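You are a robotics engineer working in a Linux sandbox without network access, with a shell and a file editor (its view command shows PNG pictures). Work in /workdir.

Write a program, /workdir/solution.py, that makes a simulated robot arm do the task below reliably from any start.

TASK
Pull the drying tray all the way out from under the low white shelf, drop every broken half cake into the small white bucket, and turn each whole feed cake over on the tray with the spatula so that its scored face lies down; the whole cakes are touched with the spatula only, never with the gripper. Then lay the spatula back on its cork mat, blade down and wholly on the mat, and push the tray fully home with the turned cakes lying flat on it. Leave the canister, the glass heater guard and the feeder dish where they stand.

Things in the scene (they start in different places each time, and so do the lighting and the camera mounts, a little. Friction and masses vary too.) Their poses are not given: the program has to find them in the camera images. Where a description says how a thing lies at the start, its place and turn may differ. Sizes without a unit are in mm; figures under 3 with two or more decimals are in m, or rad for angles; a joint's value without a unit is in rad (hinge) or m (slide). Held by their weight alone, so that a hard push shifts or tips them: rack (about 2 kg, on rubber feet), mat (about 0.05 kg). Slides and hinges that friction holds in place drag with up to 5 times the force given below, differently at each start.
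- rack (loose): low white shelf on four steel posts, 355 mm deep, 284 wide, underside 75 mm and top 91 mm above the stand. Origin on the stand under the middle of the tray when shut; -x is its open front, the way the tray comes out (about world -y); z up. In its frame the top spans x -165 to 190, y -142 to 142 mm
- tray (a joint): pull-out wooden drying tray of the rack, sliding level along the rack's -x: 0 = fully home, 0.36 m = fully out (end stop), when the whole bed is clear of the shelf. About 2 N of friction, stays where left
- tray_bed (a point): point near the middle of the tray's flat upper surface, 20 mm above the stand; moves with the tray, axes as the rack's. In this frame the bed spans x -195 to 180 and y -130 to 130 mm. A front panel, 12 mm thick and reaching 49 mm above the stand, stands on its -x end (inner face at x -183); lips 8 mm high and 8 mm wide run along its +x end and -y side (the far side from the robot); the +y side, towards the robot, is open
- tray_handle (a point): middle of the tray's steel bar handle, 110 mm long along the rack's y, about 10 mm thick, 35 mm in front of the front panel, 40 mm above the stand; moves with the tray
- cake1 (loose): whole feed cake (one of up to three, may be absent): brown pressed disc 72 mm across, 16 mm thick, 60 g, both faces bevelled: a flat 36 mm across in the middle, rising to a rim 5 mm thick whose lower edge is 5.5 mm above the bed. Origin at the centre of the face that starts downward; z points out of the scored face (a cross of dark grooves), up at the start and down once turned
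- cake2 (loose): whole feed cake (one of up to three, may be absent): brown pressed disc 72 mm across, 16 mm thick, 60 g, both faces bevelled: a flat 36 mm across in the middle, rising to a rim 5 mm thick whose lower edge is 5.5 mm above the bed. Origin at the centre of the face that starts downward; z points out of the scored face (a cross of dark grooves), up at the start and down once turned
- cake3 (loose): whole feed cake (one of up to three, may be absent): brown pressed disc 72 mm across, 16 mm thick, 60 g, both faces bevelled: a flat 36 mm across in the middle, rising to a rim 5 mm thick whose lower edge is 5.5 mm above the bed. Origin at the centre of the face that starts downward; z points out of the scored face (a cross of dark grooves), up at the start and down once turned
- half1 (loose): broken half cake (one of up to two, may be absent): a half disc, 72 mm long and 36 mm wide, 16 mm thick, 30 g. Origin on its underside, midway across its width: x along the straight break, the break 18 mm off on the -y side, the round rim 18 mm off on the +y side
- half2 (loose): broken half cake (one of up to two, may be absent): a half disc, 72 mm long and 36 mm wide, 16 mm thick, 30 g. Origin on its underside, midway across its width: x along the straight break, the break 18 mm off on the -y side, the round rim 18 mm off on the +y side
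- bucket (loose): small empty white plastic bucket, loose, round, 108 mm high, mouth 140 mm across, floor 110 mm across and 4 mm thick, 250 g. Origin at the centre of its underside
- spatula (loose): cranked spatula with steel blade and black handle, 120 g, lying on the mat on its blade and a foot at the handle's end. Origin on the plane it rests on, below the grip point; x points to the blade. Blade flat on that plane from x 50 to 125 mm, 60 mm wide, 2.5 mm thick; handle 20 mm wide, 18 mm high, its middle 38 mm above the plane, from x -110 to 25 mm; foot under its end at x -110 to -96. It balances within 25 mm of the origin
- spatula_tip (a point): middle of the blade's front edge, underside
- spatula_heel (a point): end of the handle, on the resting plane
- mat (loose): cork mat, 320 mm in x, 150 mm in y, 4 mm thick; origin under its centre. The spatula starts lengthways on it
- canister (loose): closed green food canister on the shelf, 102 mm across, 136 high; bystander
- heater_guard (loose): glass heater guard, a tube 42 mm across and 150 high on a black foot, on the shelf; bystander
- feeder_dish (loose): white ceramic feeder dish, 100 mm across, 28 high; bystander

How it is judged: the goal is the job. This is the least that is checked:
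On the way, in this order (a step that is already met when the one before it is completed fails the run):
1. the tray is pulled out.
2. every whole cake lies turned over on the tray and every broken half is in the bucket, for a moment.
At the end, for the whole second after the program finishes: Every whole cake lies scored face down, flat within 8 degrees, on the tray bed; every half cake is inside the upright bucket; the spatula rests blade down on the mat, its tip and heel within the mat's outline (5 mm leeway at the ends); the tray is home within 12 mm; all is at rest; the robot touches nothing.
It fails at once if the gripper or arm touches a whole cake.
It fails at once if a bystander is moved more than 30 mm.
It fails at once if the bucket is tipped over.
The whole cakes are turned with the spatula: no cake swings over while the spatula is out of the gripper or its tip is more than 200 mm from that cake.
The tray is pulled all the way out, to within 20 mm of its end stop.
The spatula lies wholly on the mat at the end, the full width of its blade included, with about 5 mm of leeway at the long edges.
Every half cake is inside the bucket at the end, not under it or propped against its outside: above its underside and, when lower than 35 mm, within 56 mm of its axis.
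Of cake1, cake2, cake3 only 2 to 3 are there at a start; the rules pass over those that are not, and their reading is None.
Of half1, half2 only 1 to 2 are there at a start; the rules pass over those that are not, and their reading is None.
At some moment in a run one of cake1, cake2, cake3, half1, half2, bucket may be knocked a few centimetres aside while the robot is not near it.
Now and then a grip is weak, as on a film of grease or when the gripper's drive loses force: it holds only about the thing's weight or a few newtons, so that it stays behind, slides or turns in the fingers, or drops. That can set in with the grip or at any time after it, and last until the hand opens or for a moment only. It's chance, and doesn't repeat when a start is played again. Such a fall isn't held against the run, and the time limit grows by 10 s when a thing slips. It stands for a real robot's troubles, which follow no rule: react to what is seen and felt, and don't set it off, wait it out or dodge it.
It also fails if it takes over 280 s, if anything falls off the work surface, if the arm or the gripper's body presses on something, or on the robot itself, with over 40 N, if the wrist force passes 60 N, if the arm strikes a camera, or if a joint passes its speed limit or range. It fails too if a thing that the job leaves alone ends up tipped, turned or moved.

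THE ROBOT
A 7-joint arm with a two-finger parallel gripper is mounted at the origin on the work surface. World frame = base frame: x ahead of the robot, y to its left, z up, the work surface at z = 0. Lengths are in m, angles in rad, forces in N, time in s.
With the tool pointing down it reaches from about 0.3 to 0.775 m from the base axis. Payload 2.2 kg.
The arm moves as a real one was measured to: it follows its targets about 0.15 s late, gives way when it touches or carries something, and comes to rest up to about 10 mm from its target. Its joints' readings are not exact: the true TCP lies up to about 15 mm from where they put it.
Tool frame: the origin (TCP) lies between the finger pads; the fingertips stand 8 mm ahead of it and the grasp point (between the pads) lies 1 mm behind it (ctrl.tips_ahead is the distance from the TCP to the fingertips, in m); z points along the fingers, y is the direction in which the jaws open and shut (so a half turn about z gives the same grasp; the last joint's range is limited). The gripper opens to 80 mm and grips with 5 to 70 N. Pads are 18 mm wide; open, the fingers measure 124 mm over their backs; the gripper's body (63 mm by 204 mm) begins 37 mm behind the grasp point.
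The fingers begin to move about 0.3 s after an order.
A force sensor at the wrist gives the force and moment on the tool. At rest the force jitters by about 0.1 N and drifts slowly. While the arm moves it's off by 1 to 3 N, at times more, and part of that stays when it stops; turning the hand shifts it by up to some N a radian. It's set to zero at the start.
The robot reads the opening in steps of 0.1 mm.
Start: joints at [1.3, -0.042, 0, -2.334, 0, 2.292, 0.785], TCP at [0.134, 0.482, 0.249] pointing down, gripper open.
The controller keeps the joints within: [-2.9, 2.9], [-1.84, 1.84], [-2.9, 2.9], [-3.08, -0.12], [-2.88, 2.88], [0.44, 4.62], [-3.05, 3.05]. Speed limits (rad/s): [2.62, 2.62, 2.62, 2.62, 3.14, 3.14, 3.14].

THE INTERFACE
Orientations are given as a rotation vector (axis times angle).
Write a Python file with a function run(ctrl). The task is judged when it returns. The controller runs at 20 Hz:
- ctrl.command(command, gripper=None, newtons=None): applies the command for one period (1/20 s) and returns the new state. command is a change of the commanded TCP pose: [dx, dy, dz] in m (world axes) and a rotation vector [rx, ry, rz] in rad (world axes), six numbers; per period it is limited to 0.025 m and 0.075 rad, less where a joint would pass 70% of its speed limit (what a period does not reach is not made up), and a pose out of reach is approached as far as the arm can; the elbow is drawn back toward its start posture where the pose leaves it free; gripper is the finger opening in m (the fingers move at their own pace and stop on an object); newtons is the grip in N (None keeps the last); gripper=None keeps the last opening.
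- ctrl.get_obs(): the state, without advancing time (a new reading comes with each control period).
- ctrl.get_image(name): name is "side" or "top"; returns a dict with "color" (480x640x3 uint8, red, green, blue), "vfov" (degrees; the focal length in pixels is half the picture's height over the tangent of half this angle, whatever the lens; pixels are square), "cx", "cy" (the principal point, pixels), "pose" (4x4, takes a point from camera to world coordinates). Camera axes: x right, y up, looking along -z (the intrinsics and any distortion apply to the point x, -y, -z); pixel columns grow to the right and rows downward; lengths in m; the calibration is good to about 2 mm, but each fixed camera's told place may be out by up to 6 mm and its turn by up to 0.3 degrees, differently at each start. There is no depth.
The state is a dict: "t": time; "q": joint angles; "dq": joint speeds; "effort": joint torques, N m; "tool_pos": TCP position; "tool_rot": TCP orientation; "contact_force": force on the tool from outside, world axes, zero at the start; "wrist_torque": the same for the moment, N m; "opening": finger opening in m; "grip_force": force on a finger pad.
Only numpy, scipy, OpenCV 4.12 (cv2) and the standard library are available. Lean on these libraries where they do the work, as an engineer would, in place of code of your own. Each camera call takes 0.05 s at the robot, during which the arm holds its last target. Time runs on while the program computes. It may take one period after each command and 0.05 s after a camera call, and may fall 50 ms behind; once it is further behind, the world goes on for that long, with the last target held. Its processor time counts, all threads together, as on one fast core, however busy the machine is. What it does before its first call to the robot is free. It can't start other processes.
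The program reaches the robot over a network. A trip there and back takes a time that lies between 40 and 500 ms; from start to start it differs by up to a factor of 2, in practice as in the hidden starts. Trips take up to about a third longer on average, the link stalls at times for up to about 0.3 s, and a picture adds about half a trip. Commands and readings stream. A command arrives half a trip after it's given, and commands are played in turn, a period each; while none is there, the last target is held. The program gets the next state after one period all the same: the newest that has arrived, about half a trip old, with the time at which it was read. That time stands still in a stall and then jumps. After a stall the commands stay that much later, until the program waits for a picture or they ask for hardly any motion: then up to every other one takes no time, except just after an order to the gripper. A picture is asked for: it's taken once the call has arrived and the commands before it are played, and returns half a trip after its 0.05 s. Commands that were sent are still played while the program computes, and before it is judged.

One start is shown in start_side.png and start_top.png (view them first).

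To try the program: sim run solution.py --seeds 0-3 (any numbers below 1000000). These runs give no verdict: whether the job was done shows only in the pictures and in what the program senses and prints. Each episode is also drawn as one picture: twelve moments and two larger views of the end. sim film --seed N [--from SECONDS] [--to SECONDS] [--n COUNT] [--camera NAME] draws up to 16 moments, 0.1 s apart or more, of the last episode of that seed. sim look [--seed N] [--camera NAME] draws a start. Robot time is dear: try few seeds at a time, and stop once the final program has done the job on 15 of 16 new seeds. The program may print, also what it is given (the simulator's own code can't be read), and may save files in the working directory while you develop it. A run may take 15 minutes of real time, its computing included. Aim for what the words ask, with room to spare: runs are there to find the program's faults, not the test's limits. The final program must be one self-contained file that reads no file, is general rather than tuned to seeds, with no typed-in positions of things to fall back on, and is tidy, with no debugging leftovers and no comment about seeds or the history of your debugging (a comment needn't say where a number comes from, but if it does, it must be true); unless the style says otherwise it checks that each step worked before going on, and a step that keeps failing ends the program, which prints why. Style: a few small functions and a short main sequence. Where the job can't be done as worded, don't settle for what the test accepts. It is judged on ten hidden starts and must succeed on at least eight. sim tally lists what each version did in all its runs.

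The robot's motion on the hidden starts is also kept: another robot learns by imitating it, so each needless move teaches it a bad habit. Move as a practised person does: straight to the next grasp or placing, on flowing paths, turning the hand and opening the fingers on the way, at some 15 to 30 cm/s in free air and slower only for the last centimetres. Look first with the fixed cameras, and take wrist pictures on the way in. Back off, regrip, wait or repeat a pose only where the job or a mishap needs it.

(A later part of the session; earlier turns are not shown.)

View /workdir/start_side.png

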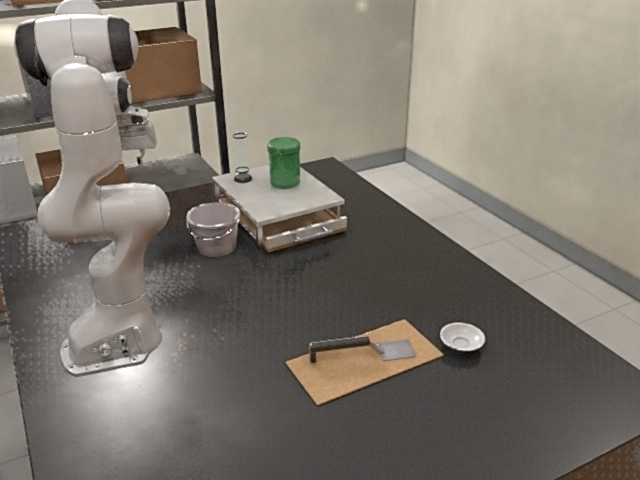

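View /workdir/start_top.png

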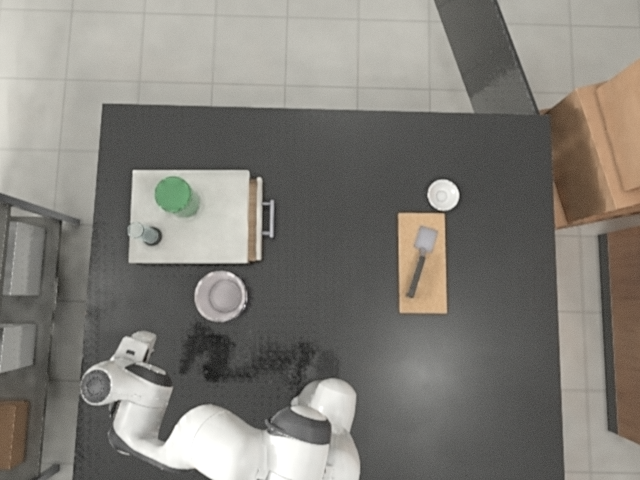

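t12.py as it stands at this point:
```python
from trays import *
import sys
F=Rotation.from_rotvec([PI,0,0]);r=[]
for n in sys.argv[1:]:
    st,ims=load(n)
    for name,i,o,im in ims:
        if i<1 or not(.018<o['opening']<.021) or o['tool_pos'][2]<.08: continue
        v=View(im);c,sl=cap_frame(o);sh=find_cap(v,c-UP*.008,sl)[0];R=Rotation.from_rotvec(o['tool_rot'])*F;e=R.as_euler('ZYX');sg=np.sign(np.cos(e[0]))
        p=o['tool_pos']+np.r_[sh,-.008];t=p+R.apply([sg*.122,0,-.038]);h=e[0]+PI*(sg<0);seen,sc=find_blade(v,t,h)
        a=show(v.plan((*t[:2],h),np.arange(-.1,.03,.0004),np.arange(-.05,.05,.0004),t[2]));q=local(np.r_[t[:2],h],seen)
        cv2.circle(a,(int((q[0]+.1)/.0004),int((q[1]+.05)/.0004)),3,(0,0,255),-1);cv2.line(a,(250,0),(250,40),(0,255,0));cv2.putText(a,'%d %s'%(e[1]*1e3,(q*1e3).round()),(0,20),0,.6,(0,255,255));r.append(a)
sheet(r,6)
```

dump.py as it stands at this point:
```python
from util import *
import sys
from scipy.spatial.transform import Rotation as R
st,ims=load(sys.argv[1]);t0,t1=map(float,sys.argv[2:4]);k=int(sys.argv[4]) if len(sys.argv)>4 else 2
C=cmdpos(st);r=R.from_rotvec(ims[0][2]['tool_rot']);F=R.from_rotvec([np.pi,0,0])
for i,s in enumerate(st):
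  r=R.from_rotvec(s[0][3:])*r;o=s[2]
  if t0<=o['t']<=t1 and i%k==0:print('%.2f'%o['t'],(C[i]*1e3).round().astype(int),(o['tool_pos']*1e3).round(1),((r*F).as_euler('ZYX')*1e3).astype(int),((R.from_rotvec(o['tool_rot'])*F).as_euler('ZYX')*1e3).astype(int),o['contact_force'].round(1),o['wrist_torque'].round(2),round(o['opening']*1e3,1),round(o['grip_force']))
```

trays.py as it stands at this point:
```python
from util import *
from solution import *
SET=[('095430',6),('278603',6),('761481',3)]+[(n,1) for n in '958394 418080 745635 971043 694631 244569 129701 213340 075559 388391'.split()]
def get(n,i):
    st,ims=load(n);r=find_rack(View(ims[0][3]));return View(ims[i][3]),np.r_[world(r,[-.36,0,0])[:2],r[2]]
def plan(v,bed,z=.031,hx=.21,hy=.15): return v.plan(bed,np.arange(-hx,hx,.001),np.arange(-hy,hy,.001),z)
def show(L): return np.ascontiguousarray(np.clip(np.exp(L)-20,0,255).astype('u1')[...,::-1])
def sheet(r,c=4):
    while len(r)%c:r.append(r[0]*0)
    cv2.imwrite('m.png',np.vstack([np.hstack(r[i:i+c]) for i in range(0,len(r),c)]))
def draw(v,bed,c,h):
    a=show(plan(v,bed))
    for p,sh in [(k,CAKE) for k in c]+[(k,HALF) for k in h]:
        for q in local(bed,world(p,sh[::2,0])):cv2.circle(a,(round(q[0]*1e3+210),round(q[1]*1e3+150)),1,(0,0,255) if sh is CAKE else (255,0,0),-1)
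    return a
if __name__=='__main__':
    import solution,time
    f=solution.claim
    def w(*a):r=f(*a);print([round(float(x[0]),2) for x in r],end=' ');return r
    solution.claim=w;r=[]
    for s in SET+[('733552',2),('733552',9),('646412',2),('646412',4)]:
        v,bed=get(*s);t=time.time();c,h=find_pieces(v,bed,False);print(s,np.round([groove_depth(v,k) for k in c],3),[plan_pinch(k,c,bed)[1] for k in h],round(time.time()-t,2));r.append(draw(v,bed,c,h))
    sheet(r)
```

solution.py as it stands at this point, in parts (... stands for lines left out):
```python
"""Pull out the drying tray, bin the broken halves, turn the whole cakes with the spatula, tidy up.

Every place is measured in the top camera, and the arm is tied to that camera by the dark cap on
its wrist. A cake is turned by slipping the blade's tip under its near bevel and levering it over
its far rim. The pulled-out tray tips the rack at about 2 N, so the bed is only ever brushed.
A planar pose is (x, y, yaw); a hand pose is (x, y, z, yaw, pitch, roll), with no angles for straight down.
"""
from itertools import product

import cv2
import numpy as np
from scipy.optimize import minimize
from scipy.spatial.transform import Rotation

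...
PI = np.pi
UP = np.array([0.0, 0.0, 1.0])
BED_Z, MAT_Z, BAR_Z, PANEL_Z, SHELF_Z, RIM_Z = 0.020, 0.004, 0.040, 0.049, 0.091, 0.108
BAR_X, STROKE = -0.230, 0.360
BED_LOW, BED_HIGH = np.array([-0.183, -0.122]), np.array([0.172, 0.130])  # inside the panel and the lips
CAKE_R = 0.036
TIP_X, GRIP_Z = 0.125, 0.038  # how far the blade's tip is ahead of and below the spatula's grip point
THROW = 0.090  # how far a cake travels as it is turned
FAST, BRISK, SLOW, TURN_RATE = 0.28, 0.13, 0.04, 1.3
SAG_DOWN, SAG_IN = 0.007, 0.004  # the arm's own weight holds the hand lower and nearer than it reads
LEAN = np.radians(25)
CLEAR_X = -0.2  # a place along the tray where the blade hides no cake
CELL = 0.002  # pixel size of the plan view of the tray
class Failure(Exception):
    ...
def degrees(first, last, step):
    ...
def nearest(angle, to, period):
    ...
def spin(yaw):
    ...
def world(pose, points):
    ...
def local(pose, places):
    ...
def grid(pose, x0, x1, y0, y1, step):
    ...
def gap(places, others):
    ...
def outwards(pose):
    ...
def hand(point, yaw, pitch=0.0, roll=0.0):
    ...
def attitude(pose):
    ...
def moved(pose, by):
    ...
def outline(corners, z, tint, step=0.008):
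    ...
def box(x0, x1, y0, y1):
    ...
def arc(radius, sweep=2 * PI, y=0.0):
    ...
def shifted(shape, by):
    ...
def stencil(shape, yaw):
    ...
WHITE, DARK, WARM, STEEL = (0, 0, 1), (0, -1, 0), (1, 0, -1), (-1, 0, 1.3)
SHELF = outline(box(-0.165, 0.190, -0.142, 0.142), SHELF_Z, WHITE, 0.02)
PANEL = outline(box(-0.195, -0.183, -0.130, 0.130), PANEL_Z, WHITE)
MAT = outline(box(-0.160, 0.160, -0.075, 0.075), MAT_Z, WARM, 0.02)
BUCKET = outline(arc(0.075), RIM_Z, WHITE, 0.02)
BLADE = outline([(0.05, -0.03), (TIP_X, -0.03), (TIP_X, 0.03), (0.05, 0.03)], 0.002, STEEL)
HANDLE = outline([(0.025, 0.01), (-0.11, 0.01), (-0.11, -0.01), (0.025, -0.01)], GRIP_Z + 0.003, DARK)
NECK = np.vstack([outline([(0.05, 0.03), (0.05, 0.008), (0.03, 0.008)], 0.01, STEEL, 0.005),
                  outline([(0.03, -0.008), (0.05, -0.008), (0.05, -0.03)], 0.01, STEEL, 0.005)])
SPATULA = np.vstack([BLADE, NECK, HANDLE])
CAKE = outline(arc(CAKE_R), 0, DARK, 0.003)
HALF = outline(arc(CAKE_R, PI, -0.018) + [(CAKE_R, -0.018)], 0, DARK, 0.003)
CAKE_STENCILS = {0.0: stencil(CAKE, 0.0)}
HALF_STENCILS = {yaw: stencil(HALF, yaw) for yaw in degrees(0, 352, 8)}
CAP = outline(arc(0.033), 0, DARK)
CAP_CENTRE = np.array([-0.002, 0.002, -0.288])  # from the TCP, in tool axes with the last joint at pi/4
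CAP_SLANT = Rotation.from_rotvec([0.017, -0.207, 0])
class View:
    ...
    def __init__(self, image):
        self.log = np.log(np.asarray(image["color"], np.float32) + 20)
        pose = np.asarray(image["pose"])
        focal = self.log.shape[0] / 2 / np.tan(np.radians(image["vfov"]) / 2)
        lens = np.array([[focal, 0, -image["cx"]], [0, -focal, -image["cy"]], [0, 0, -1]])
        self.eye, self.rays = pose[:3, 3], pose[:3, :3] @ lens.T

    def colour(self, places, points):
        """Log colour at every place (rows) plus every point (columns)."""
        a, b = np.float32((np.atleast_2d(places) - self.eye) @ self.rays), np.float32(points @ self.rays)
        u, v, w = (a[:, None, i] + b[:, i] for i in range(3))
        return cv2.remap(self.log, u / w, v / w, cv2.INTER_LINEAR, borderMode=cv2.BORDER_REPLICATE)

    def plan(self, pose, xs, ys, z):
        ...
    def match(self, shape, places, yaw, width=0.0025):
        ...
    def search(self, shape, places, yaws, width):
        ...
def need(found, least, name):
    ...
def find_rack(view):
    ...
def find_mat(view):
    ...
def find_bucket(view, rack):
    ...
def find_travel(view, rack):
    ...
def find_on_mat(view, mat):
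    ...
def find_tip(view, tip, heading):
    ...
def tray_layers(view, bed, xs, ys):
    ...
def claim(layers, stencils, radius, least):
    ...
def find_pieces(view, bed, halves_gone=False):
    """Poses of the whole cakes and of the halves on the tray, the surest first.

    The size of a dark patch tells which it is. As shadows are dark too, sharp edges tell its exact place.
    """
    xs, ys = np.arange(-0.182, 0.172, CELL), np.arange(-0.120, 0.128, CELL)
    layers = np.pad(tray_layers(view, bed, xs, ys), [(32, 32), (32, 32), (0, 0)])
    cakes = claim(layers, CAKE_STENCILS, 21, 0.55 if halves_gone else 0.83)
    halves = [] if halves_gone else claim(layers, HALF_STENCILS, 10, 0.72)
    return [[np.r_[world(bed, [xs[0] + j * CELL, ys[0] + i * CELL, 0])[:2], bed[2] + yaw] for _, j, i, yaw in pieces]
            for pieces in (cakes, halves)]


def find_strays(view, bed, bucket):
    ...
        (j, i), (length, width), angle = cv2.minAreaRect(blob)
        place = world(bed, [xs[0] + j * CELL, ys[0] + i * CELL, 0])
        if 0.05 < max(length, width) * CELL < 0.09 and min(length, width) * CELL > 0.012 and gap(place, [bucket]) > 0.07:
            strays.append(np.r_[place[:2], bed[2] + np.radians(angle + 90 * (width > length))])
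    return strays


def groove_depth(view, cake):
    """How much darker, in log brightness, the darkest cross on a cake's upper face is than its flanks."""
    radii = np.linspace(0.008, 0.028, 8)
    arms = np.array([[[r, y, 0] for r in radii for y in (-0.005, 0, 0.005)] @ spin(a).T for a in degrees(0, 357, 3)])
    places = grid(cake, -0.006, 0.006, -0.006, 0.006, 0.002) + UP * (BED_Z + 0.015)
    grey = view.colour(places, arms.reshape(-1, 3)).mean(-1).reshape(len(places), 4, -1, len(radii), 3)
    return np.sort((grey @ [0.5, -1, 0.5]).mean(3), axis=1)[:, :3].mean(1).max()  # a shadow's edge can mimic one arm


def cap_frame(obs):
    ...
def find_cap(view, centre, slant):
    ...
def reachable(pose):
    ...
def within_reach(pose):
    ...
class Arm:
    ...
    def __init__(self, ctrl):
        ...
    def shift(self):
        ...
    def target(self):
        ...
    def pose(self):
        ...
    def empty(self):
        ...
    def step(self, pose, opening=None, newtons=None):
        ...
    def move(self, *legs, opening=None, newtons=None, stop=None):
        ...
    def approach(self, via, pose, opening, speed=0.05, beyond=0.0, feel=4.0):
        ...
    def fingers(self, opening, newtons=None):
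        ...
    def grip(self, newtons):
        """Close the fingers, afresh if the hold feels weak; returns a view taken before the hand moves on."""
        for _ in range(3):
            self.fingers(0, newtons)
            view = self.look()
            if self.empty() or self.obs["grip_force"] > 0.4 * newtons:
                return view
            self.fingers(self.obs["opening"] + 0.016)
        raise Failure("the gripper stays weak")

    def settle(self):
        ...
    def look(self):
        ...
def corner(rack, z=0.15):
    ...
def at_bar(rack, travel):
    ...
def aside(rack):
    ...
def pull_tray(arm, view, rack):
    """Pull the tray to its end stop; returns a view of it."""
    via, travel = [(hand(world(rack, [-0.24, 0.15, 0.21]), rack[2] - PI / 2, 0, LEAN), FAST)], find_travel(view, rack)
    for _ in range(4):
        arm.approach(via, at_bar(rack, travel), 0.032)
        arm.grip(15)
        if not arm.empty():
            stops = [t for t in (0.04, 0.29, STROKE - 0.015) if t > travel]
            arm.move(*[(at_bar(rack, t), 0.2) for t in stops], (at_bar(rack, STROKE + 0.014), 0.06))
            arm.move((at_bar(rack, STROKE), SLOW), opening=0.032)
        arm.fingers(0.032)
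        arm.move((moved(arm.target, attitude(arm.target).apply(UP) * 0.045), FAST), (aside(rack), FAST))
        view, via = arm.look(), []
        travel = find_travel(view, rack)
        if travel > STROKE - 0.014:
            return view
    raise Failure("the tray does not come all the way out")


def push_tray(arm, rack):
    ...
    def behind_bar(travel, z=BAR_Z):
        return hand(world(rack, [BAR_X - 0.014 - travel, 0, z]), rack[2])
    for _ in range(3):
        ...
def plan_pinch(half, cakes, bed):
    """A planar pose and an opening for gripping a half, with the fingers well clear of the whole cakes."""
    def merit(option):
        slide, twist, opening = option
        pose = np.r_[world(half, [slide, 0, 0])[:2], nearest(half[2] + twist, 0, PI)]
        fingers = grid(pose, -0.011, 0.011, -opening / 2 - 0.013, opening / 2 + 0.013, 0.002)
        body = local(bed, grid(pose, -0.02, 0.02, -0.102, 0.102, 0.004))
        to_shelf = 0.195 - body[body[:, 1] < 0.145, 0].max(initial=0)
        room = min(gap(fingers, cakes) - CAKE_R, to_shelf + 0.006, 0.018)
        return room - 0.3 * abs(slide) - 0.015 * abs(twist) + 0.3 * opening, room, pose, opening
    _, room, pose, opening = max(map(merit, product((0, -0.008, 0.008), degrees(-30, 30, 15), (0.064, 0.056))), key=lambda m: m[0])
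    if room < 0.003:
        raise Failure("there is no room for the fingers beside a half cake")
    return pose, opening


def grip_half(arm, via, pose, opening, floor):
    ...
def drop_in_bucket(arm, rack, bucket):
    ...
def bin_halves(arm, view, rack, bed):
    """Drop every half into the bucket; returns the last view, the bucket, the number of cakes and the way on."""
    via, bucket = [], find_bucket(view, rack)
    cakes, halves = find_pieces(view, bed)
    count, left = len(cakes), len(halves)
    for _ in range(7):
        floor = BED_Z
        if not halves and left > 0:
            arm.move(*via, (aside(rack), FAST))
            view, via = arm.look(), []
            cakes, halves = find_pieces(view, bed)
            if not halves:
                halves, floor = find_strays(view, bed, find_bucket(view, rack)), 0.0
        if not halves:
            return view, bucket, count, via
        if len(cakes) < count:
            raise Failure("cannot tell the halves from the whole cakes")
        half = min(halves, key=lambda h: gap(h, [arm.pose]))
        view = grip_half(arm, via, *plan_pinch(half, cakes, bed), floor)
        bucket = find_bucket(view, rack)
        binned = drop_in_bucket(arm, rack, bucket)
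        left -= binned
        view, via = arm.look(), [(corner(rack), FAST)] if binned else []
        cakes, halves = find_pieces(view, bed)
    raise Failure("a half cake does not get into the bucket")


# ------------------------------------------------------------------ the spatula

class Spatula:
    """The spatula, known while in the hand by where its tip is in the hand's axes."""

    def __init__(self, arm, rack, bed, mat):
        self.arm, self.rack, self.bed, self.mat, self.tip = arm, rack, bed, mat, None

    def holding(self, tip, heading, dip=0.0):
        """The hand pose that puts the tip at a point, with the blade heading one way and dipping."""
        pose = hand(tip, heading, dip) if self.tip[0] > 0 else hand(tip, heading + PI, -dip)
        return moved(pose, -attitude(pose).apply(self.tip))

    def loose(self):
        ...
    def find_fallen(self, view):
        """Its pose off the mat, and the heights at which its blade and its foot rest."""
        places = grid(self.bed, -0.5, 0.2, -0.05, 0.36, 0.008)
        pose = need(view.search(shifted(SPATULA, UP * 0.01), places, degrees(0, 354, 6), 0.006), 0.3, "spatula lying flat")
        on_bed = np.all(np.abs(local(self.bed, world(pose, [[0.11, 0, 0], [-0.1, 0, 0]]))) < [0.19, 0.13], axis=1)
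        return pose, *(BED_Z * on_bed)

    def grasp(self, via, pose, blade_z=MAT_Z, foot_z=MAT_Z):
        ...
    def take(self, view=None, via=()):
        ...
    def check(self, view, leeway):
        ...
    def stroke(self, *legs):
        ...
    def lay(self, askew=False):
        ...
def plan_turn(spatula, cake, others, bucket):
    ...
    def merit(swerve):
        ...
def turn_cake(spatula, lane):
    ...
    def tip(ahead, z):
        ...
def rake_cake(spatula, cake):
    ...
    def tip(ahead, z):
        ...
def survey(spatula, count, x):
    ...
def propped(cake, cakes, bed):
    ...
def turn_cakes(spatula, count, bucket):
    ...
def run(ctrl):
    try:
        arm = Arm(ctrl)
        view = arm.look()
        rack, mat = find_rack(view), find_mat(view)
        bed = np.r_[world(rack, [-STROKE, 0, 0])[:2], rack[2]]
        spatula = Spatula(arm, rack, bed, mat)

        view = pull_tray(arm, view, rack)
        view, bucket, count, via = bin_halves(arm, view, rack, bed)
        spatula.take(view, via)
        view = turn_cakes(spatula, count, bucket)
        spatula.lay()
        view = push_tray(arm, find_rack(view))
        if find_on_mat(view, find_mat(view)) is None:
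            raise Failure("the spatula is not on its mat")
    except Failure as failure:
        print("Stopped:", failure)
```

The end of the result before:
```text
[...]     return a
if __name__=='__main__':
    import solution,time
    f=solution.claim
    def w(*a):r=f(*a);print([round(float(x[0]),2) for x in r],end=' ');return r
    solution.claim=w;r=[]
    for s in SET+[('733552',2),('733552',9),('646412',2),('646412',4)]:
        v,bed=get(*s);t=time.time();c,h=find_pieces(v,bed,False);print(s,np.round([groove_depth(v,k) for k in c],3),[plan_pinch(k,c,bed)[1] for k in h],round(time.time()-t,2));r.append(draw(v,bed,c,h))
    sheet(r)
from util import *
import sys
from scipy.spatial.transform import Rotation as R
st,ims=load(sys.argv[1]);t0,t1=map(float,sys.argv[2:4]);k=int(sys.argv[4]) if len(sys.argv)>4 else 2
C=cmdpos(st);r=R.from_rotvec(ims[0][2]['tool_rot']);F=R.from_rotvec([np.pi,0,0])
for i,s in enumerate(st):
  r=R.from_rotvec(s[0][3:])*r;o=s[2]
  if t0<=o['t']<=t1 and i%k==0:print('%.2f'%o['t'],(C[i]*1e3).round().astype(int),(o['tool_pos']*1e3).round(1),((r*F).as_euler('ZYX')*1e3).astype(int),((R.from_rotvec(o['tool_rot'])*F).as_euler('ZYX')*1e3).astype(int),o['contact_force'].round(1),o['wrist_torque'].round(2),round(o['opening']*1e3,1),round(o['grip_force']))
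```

```bash
cd /workdir && cat > t12.py <<'E'
from trays import *
import sys
st,ims=load(sys.argv[1]);r=[]
for i in range(len(ims)):
    v,bed=get(sys.argv[1],i);a=show(plan(v,bed,hx=.22,hy=.2));cv2.putText(a,'%d %.1f'%(i,ims[i][2]['t']),(5,20),0,.6,(0,255,255),2);r.append(a)
sheet([r[int(i)] for i in sys.argv[2].split(',')] if len(sys.argv)>2 else r,3)
E
python t12.py 187520 2,4,5,13,15,20
```

View /workdir/m.png

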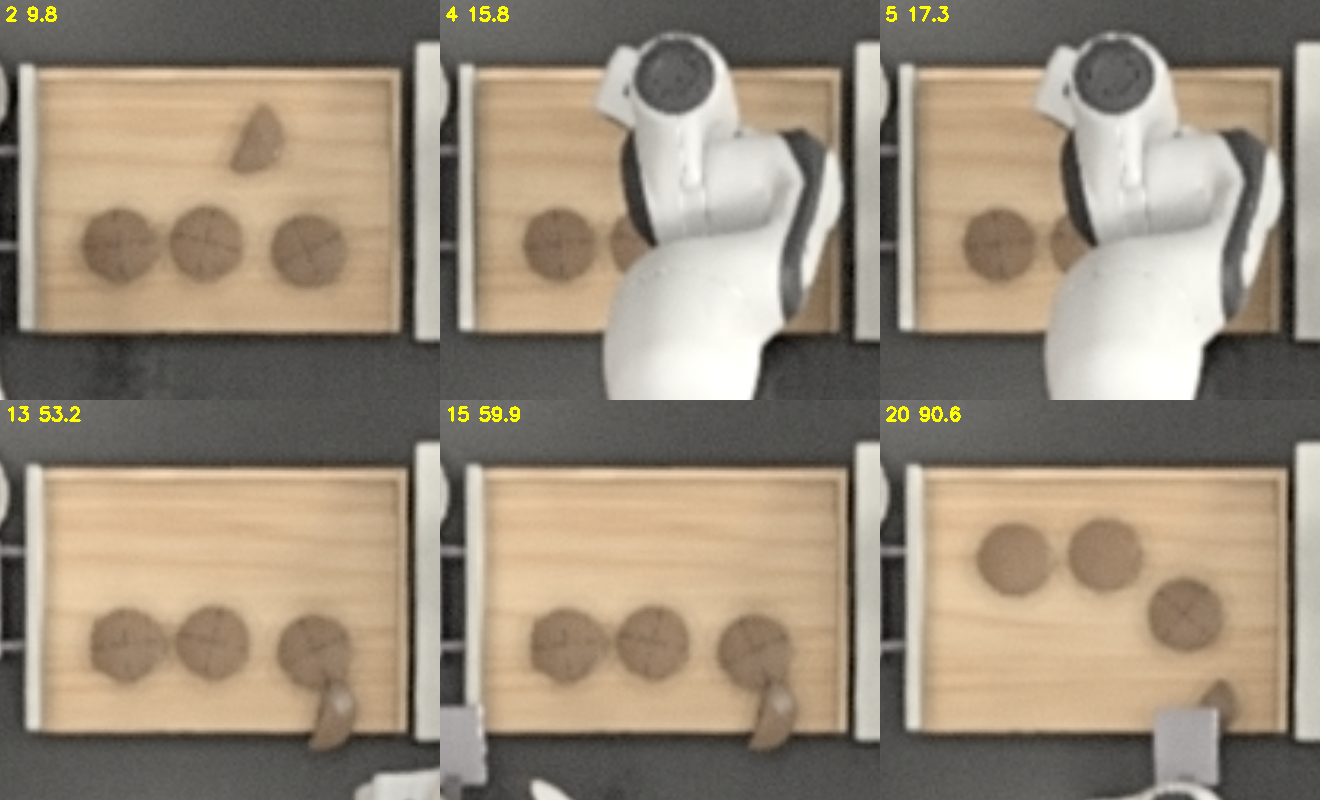

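```bash
cd /workdir && python dump.py 187520 13.2 17.6 2 | cut -c1-200; cat > t13.py <<'E'
from trays import *
r=[]
for n,idx in (('187520',(7,10,11,13)),('050980',(5,7,8,9)),('205412',(3,5,7,9))):
  st,ims=load(n);rack=find_rack(View(ims[0][3]));b=find_bucket(View(ims[2][3]),rack)
  for i in idx:
    v,bed=get(n,i)
    places = grid(bed, -0.5, 0.2, -0.05, 0.36, 0.008)
    print(n,i,ims[i][2]['t'],v.search(shifted(SPATULA, UP * 0.01), places, degrees(0, 354, 6), 0.006))
    L=v.plan(b,np.arange(-.09,.09,.001),np.arange(-.09,.09,.001),.015);a=show(L);m=(L@WARM>0.22)
    r+=[a,np.dstack([m*255]*3).astype('u1')]
sheet(r,8)
E
python t13.py
```

View /workdir/m.png

```text
13.30 [613 -56  39] [614.6 -57.4  35.5] [466   0   0] [464   4   5] [-1.1 -2.4  2.2] [-0.51  0.1  -0.04] 35.5 16
13.38 [613 -56  39] [614.8 -57.1  36.2] [466   0   0] [465   4   4] [ 0.2 -1.   0.3] [-0.09 -0.02 -0.  ] 35.5 15
13.50 [613 -56  39] [614.9 -56.   36.1] [466   0   0] [467   4   4] [ 0.3 -0.1  0.7] [-0.09 -0.02  0.  ] 35.5 9
13.60 [613 -56  39] [614.9 -55.2  36.1] [466   0   0] [468   4   4] [-0.1 -0.3  0.5] [-0.08 -0.03 -0.  ] 35.7 3
13.70 [613 -56  39] [614.9 -55.1  36.1] [466   0   0] [469   5   3] [0.  0.  1.2] [-0.01 -0.02  0.  ] 35.7 3
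13.80 [613 -56  39] [614.9 -55.   36.1] [466   0   0] [469   5   3] [-0.1 -0.1  1.4] [-0.03 -0.04 -0.  ] 35.7 3
13.90 [613 -56  39] [614.9 -55.   36. ] [466   0   0] [468   5   2] [ 0.  -0.   1.5] [-0.03 -0.05  0.01] 35.7 3
14.19 [613 -56  39] [614.9 -55.   36. ] [466   0   0] [466   5   2] [0.2 0.  1.4] [-0.04 -0.09  0.01] 35.7 3
14.29 [613 -56  39] [614.9 -55.   36. ] [466   0   0] [466   6   2] [0.3 0.  1.4] [-0.03 -0.08 -0.  ] 35.7 3
14.39 [613 -56  39] [614.9 -55.   36. ] [466   0   0] [466   6   2] [0.1 0.  1.5] [-0.03 -0.08  0.  ] 35.7 3
14.48 [613 -56  39] [614.9 -55.   36. ] [466   0   0] [465   6   2] [ 0.3 -0.   1.4] [-0.04 -0.08  0.  ] 35.7 3
14.59 [613 -56  39] [615.  -54.6  36.1] [466   0   0] [465   5   2] [-0.9  0.9  1.8] [ 0.19  0.16 -0.01] 39.9 1
14.68 [613 -56  39] [615.  -53.6  36. ] [466   0   0] [465   5   3] [-1.   1.1  1.7] [ 0.21  0.14 -0.01] 48.1 1
14.78 [613 -56  39] [615.1 -53.2  36. ] [466   0   0] [465   5   3] [-0.9  1.1  1.6] [0.21 0.12 0.  ] 51.3 1
14.88 [613 -56  39] [615.1 -53.2  36. ] [466   0   0] [464   5   3] [-0.8  1.4  1.8] [0.25 0.07 0.02] 51.7 1
14.93 [613 -56  39] [615.  -53.2  36. ] [466   0   0] [464   5   3] [-0.6  1.3  1.8] [0.24 0.06 0.02] 51.7 1
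14.93 [613 -56  39] [615.  -53.2  36. ] [466   0   0] [464   5   3] [-0.6  1.3  1.8] [0.24 0.06 0.02] 51.7 1
15.19 [613 -56  39] [615.  -54.9  36.2] [466   0   0] [461   6   1] [ 0.8 -0.4  0.3] [-0.07 -0.08  0.  ] 44.8 0
15.29 [613 -56  39] [614.8 -55.9  36.1] [466   0   0] [460   6   1] [ 0.2 -0.9  0.7] [-0.16 -0.11  0.02] 35.6 15
15.38 [613 -56  39] [614.8 -55.9  36.1] [466   0   0] [460   6   1] [ 0.1 -0.7  0.5] [-0.15 -0.02  0.  ] 35.5 15
15.84 [613 -56  39] [614.8 -55.3  36.1] [466   0   0] [459   6   1] [ 0.1 -0.2  0.9] [-0.07 -0.04 -0.01] 36.0 1
15.93 [613 -56  39] [614.8 -55.3  36.1] [466   0   0] [459   7   1] [-0.  -0.2  1.2] [-0.07 -0.03 -0.  ] 36.0 1
16.03 [613 -56  39] [614.8 -55.3  36.1] [466   0   0] [459   7   1] [ 0.1 -0.2  1.1] [-0.06 -0.05  0.01] 36.0 1
16.14 [613 -56  39] [614.8 -55.3  36.1] [466   0   0] [459   7   1] [ 0.1 -0.3  1.2] [-0.06 -0.05  0.  ] 36.0 1
16.23 [613 -56  39] [614.8 -54.8  36.1] [466   0   0] [459   6   1] [-0.3  0.7  2.6] [ 0.2   0.17 -0.01] 40.1 1
16.34 [613 -56  39] [614.9 -53.6  36.1] [466   0   0] [459   6   2] [-0.8  1.   1.8] [ 0.2   0.17 -0.01] 49.4 1
16.43 [613 -56  39] [614.9 -53.2  36.1] [466   0   0] [459   6   2] [-1.   1.3  2.1] [0.21 0.14 0.  ] 51.7 1
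16.52 [613 -56  39] [614.9 -53.2  36.1] [466   0   0] [459   6   2] [-0.4  1.2  1.8] [ 0.24  0.06 -0.  ] 52.0 1
16.62 [613 -56  39] [614.9 -53.2  36.1] [466   0   0] [459   6   2] [-0.5  1.2  1.9] [0.25 0.08 0.01] 52.0 1
16.74 [613 -56  39] [614.9 -53.2  36. ] [466   0   0] [459   6   3] [0.1 0.1 1.5] [-0.01 -0.04 -0.01] 51.9 1
16.83 [613 -56  39] [614.9 -54.7  36.3] [466   0   0] [458   6   1] [ 0.9 -0.  -0.4] [-0.07 -0.09 -0.01] 45.8 0
16.94 [613 -56  39] [614.7 -55.9  36.1] [466   0   0] [458   7   0] [-0.1 -0.2  0.4] [-0.15 -0.06 -0.01] 35.6 13
17.03 [613 -56  39] [614.7 -55.9  36.1] [466   0   0] [458   7   0] [ 0.  -0.5  0.4] [-0.15 -0.02 -0.  ] 35.5 15
17.32 [613 -56  39] [614.7 -55.8  36.1] [466   0   0] [458   7   0] [ 0.1 -0.5  0.4] [-0.14 -0.03  0.  ] 35.5 15
17.42 [613 -56  44] [614.7 -55.9  36.1] [466   0   0] [458   7   0] [ 0.1 -0.6  0.6] [-0.14 -0.01 -0.  ] 35.5 15
17.52 [613 -56  58] [614.7 -55.9  36.1] [466   0   0] [457   7   0] [ 0.  -0.5  0.5] [-0.14 -0.02  0.  ] 35.5 15
187520 7 23.3167 (array([ 0.528, -0.357,  2.691]), np.float64(0.389543354511261))
187520 10 35.5333 (array([ 0.536, -0.301, -0.008]), np.float64(0.4144090414047241))
187520 11 41.5667 (array([ 0.395, -0.377,  6.209]), np.float64(0.3803434669971466))
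187520 13 53.25 (array([ 0.447, -0.448,  6.075]), np.float64(0.4505061209201813))
050980 5 20.1667 (array([0.515, 0.19 , 3.077]), np.float64(0.41050055623054504))
050980 7 28.6083 (array([ 0.521, -0.306,  3.051]), np.float64(0.5033327341079712))
050980 8 33.1833 (array([ 0.55 , -0.209,  6.146]), np.float64(0.382758229970932))
050980 9 39.4083 (array([ 0.51 , -0.293,  3.295]), np.float64(0.4455767273902893))
205412 3 14.15 (array([ 0.428, -0.406,  6.187]), np.float64(0.4426741898059845))
205412 5 24.4583 (array([ 0.427, -0.406,  6.181]), np.float64(0.45659109950065613))
205412 7 34.1167 (array([0.52 , 0.083, 0.015]), np.float64(0.38075947761535645))
205412 9 38.1583 (array([ 0.397, -0.313,  3.077]), np.float64(0.45308420062065125))
```

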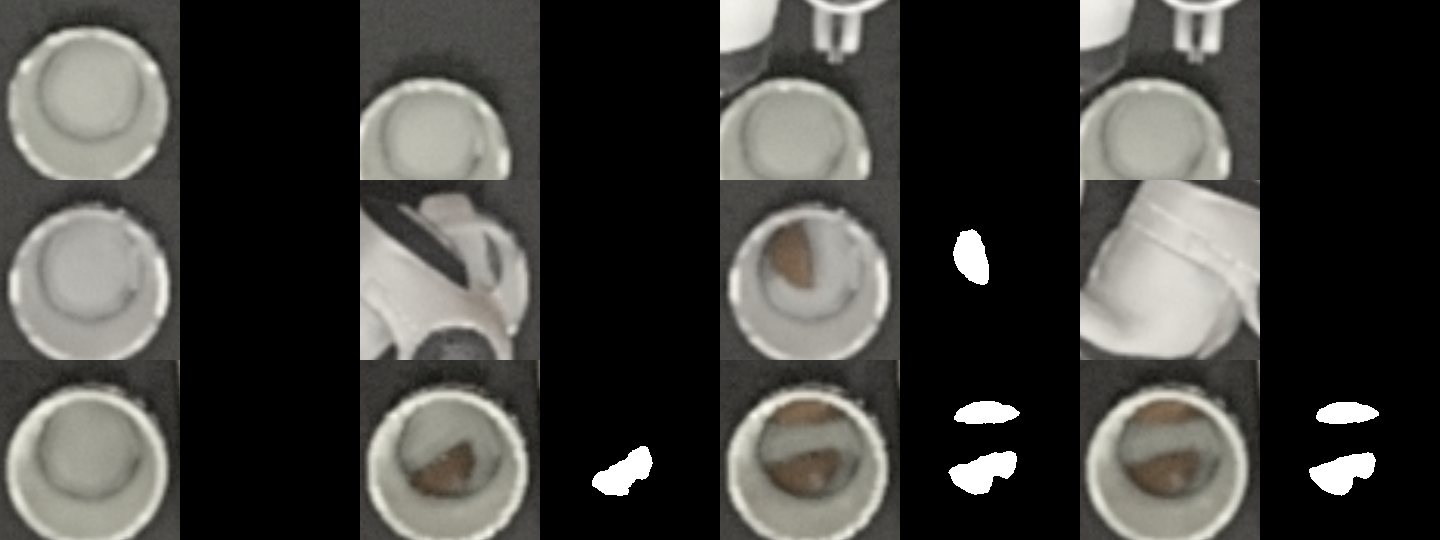

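```bash
cd /workdir && python - <<'E'
s=open('solution.py').read()
def rep(a,b):
    global s
    assert s.count(a)==1,a
    s=s.replace(a,b)
rep('from itertools import product','from copy import copy\nfrom itertools import product')
rep('''    def colour(self, places''','''    def since(self, earlier):
        """What has changed since an earlier view."""
        change = copy(self)
        change.log = self.log - earlier.log
        return change

    def colour(self, places''')
rep('np.arange(-0.120, 0.128, CELL)','np.arange(-0.120, 0.166, CELL)  # a half may overhang the open side')
rep('''def groove_depth(''','''def bucket_fill(view, bucket):
    """The area of cake that shows in the bucket."""
    xs = np.arange(-0.06, 0.06, CELL)
    return np.sum(view.plan(bucket, xs, xs, 0.015) @ WARM > 0.22) * CELL ** 2


def groove_depth(''')
rep('''        for _ in range(3):
            self.fingers(0, newtons)''','''        for _ in range(5):
            self.fingers(0, newtons)''')
rep('''    _, room, pose, opening = max(map(merit, product((0, -0.008, 0.008), degrees(-30, 30, 15), (0.064, 0.056))), key=lambda m: m[0])
''','''    options = product(np.linspace(-0.016, 0.016, 5), degrees(-30, 30, 15), (0.064, 0.056))
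    _, room, pose, opening = max(map(merit, options), key=lambda m: m[0])
''')
rep('''returns the last view, the bucket, the number of cakes and the way on."""''','''returns a view of the mat, the bucket, the number of cakes and the way on."""''')
rep('''    count, left = len(cakes), len(halves)
''','''    count, left, fill = len(cakes), max(len(halves), 1), 0
''')
rep('''            view, via = arm.look(), []
            cakes, halves = find_pieces(view, bed)
            if not halves:
                halves, floor = find_strays(view, bed, find_bucket(view, rack)), 0.0
''','''            clear, via = arm.look(), []
            (cakes, halves), bucket = find_pieces(clear, bed), find_bucket(clear, rack)
            if not halves:
                halves, floor = find_strays(clear, bed, bucket), 0.0
            if not halves and bucket_fill(clear, bucket) < fill + 2e-4:
                raise Failure("a half cake is nowhere to be seen")
''')
rep('''        binned = drop_in_bucket(''','''        fill = bucket_fill(view, bucket)
        binned = drop_in_bucket(''')
rep('''    def __init__(self, arm, rack, bed, mat):
        self.arm, self.rack, self.bed, self.mat, self.tip = arm, rack, bed, mat, None
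''','''    def __init__(self, arm, rack, bed, mat, view):
        self.arm, self.rack, self.bed, self.mat, self.first_view, self.tip = arm, rack, bed, mat, view, None
''')
rep('''        pose = need(view.search(shifted(SPATULA, UP * 0.01), places, degrees(0, 354, 6), 0.006), 0.3, "spatula lying flat")
''','''        found = view.since(self.first_view).search(shifted(SPATULA, UP * 0.01), places, degrees(0, 354, 6), 0.006)
        pose = need(found, 0.25, "spatula lying flat")
''')
rep('''        spatula = Spatula(arm, rack, bed, mat)

''','''
''')
rep('''        spatula.take(view, via)
''','''        spatula = Spatula(arm, rack, bed, mat, view)
        spatula.take(view, via)
''')
open('solution.py','w').write(s)
E
cat > t14.py <<'E'
from trays import *
for n,b,idx in (('187520',6,(7,10,11,13)),('050980',7,(5,8,9)),('205412',6,(7,9,4))):
  st,ims=load(n);v0,_=get(n,b)
  for i in idx:
    v,bed=get(n,i)
    places = grid(bed, -0.5, 0.2, -0.05, 0.36, 0.008)
    print(n,i,ims[i][2]['t'],v.since(v0).search(shifted(SPATULA, UP * 0.01), places, degrees(0, 354, 6), 0.006))
E
python t14.py; sed -i "s/\[('733552',2)/[('187520',6),('187520',7),('187520',13),('733552',2)/" trays.py; python trays.py
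```

View /workdir/m.png

```text
187520 7 23.3167 (array([ 0.602, -0.394,  5.846]), np.float64(0.3690114915370941))
187520 10 35.5333 (array([ 0.411, -0.359,  3.003]), np.float64(0.3625742495059967))
187520 11 41.5667 (array([ 0.397, -0.378,  6.216]), np.float64(0.399524986743927))
187520 13 53.25 (array([ 0.448, -0.452,  6.133]), np.float64(0.3986372649669647))
050980 5 20.1667 (array([ 0.543, -0.259,  2.822]), np.float64(0.39894843101501465))
050980 8 33.1833 (array([ 0.444, -0.351,  2.709]), np.float64(0.2809489667415619))
050980 9 39.4083 (array([ 0.509, -0.293,  3.291]), np.float64(0.365256130695343))
205412 7 34.1167 (array([ 0.378, -0.425,  3.029]), np.float64(0.34567877650260925))
205412 9 38.1583 (array([ 0.167, -0.215,  3.023]), np.float64(0.2797469198703766))
205412 4 19.0167 (array([ 0.512, -0.116,  3.703]), np.float64(0.10928018391132355))
[0.77, 0.74, 0.62] [0.7] ('095430', 6) [0.033 0.038 0.042] [0.064] 0.16
[0.93, 0.88, 0.83] [0.77] ('278603', 6) [0.041 0.037 0.032] [0.064] 0.11
[0.77, 0.76] [0.66] ('761481', 3) [0.053 0.038] [0.064] 0.11
[0.78, 0.71, 0.69] [0.62] ('958394', 1) [0.045 0.042 0.037] [0.064] 0.13
[0.78, 0.7, 0.67] [0.62] ('418080', 1) [0.046 0.046 0.047] [0.064] 0.14
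[0.79, 0.74, 0.64] [0.73] ('745635', 1) [0.032 0.026 0.016] [0.064] 0.21
[0.66, 0.64, 0.59] [0.76] ('971043', 1) [0.032 0.035 0.042] [0.064] 0.13
[0.82, 0.66] [0.77, 0.69] ('694631', 1) [0.048 0.042] [0.064, 0.064] 0.19
[0.78, 0.67, 0.65] [0.79, 0.65] ('244569', 1) [0.055 0.055 0.039] [0.064, 0.064] 0.2
[0.81, 0.67] [0.72, 0.63] ('129701', 1) [0.026 0.031] [0.064, 0.064] 0.19
[0.82, 0.74, 0.71] [0.78, 0.78] ('213340', 1) [0.06  0.051 0.06 ] [0.064, 0.064] 0.21
[0.7, 0.56, 0.5] [0.68, 0.53] ('075559', 1) [0.039 0.048 0.047] [0.064, 0.064] 0.2
[0.71, 0.69, 0.65] [0.74] ('388391', 1) [0.03  0.039 0.038] [0.064] 0.13
[0.92, 0.86, 0.67] [0.49] ('187520', 6) [0.046 0.04  0.039] [0.064] 0.13
[0.89, 0.86, 0.73] [0.6] ('187520', 7) [0.039 0.036 0.035] [0.064] 0.13
[0.91, 0.76, 0.73] [0.57] ('187520', 13) [0.039 0.032 0.038] [0.064] 0.13
[0.76, 0.75, 0.69] [0.81, 0.76] ('733552', 2) [0.05  0.062 0.052] [0.064, 0.064] 0.22
[0.82, 0.81, 0.75] [] ('733552', 9) [0.057 0.057 0.049] [] 0.1
[0.7, 0.65, 0.5] [0.68, 0.68] ('646412', 2) [0.04  0.034 0.038] [0.064, 0.064] 0.16
[0.73, 0.64, 0.61] [0.53] ('646412', 4) [0.044 0.037 0.028] [0.064] 0.12
```

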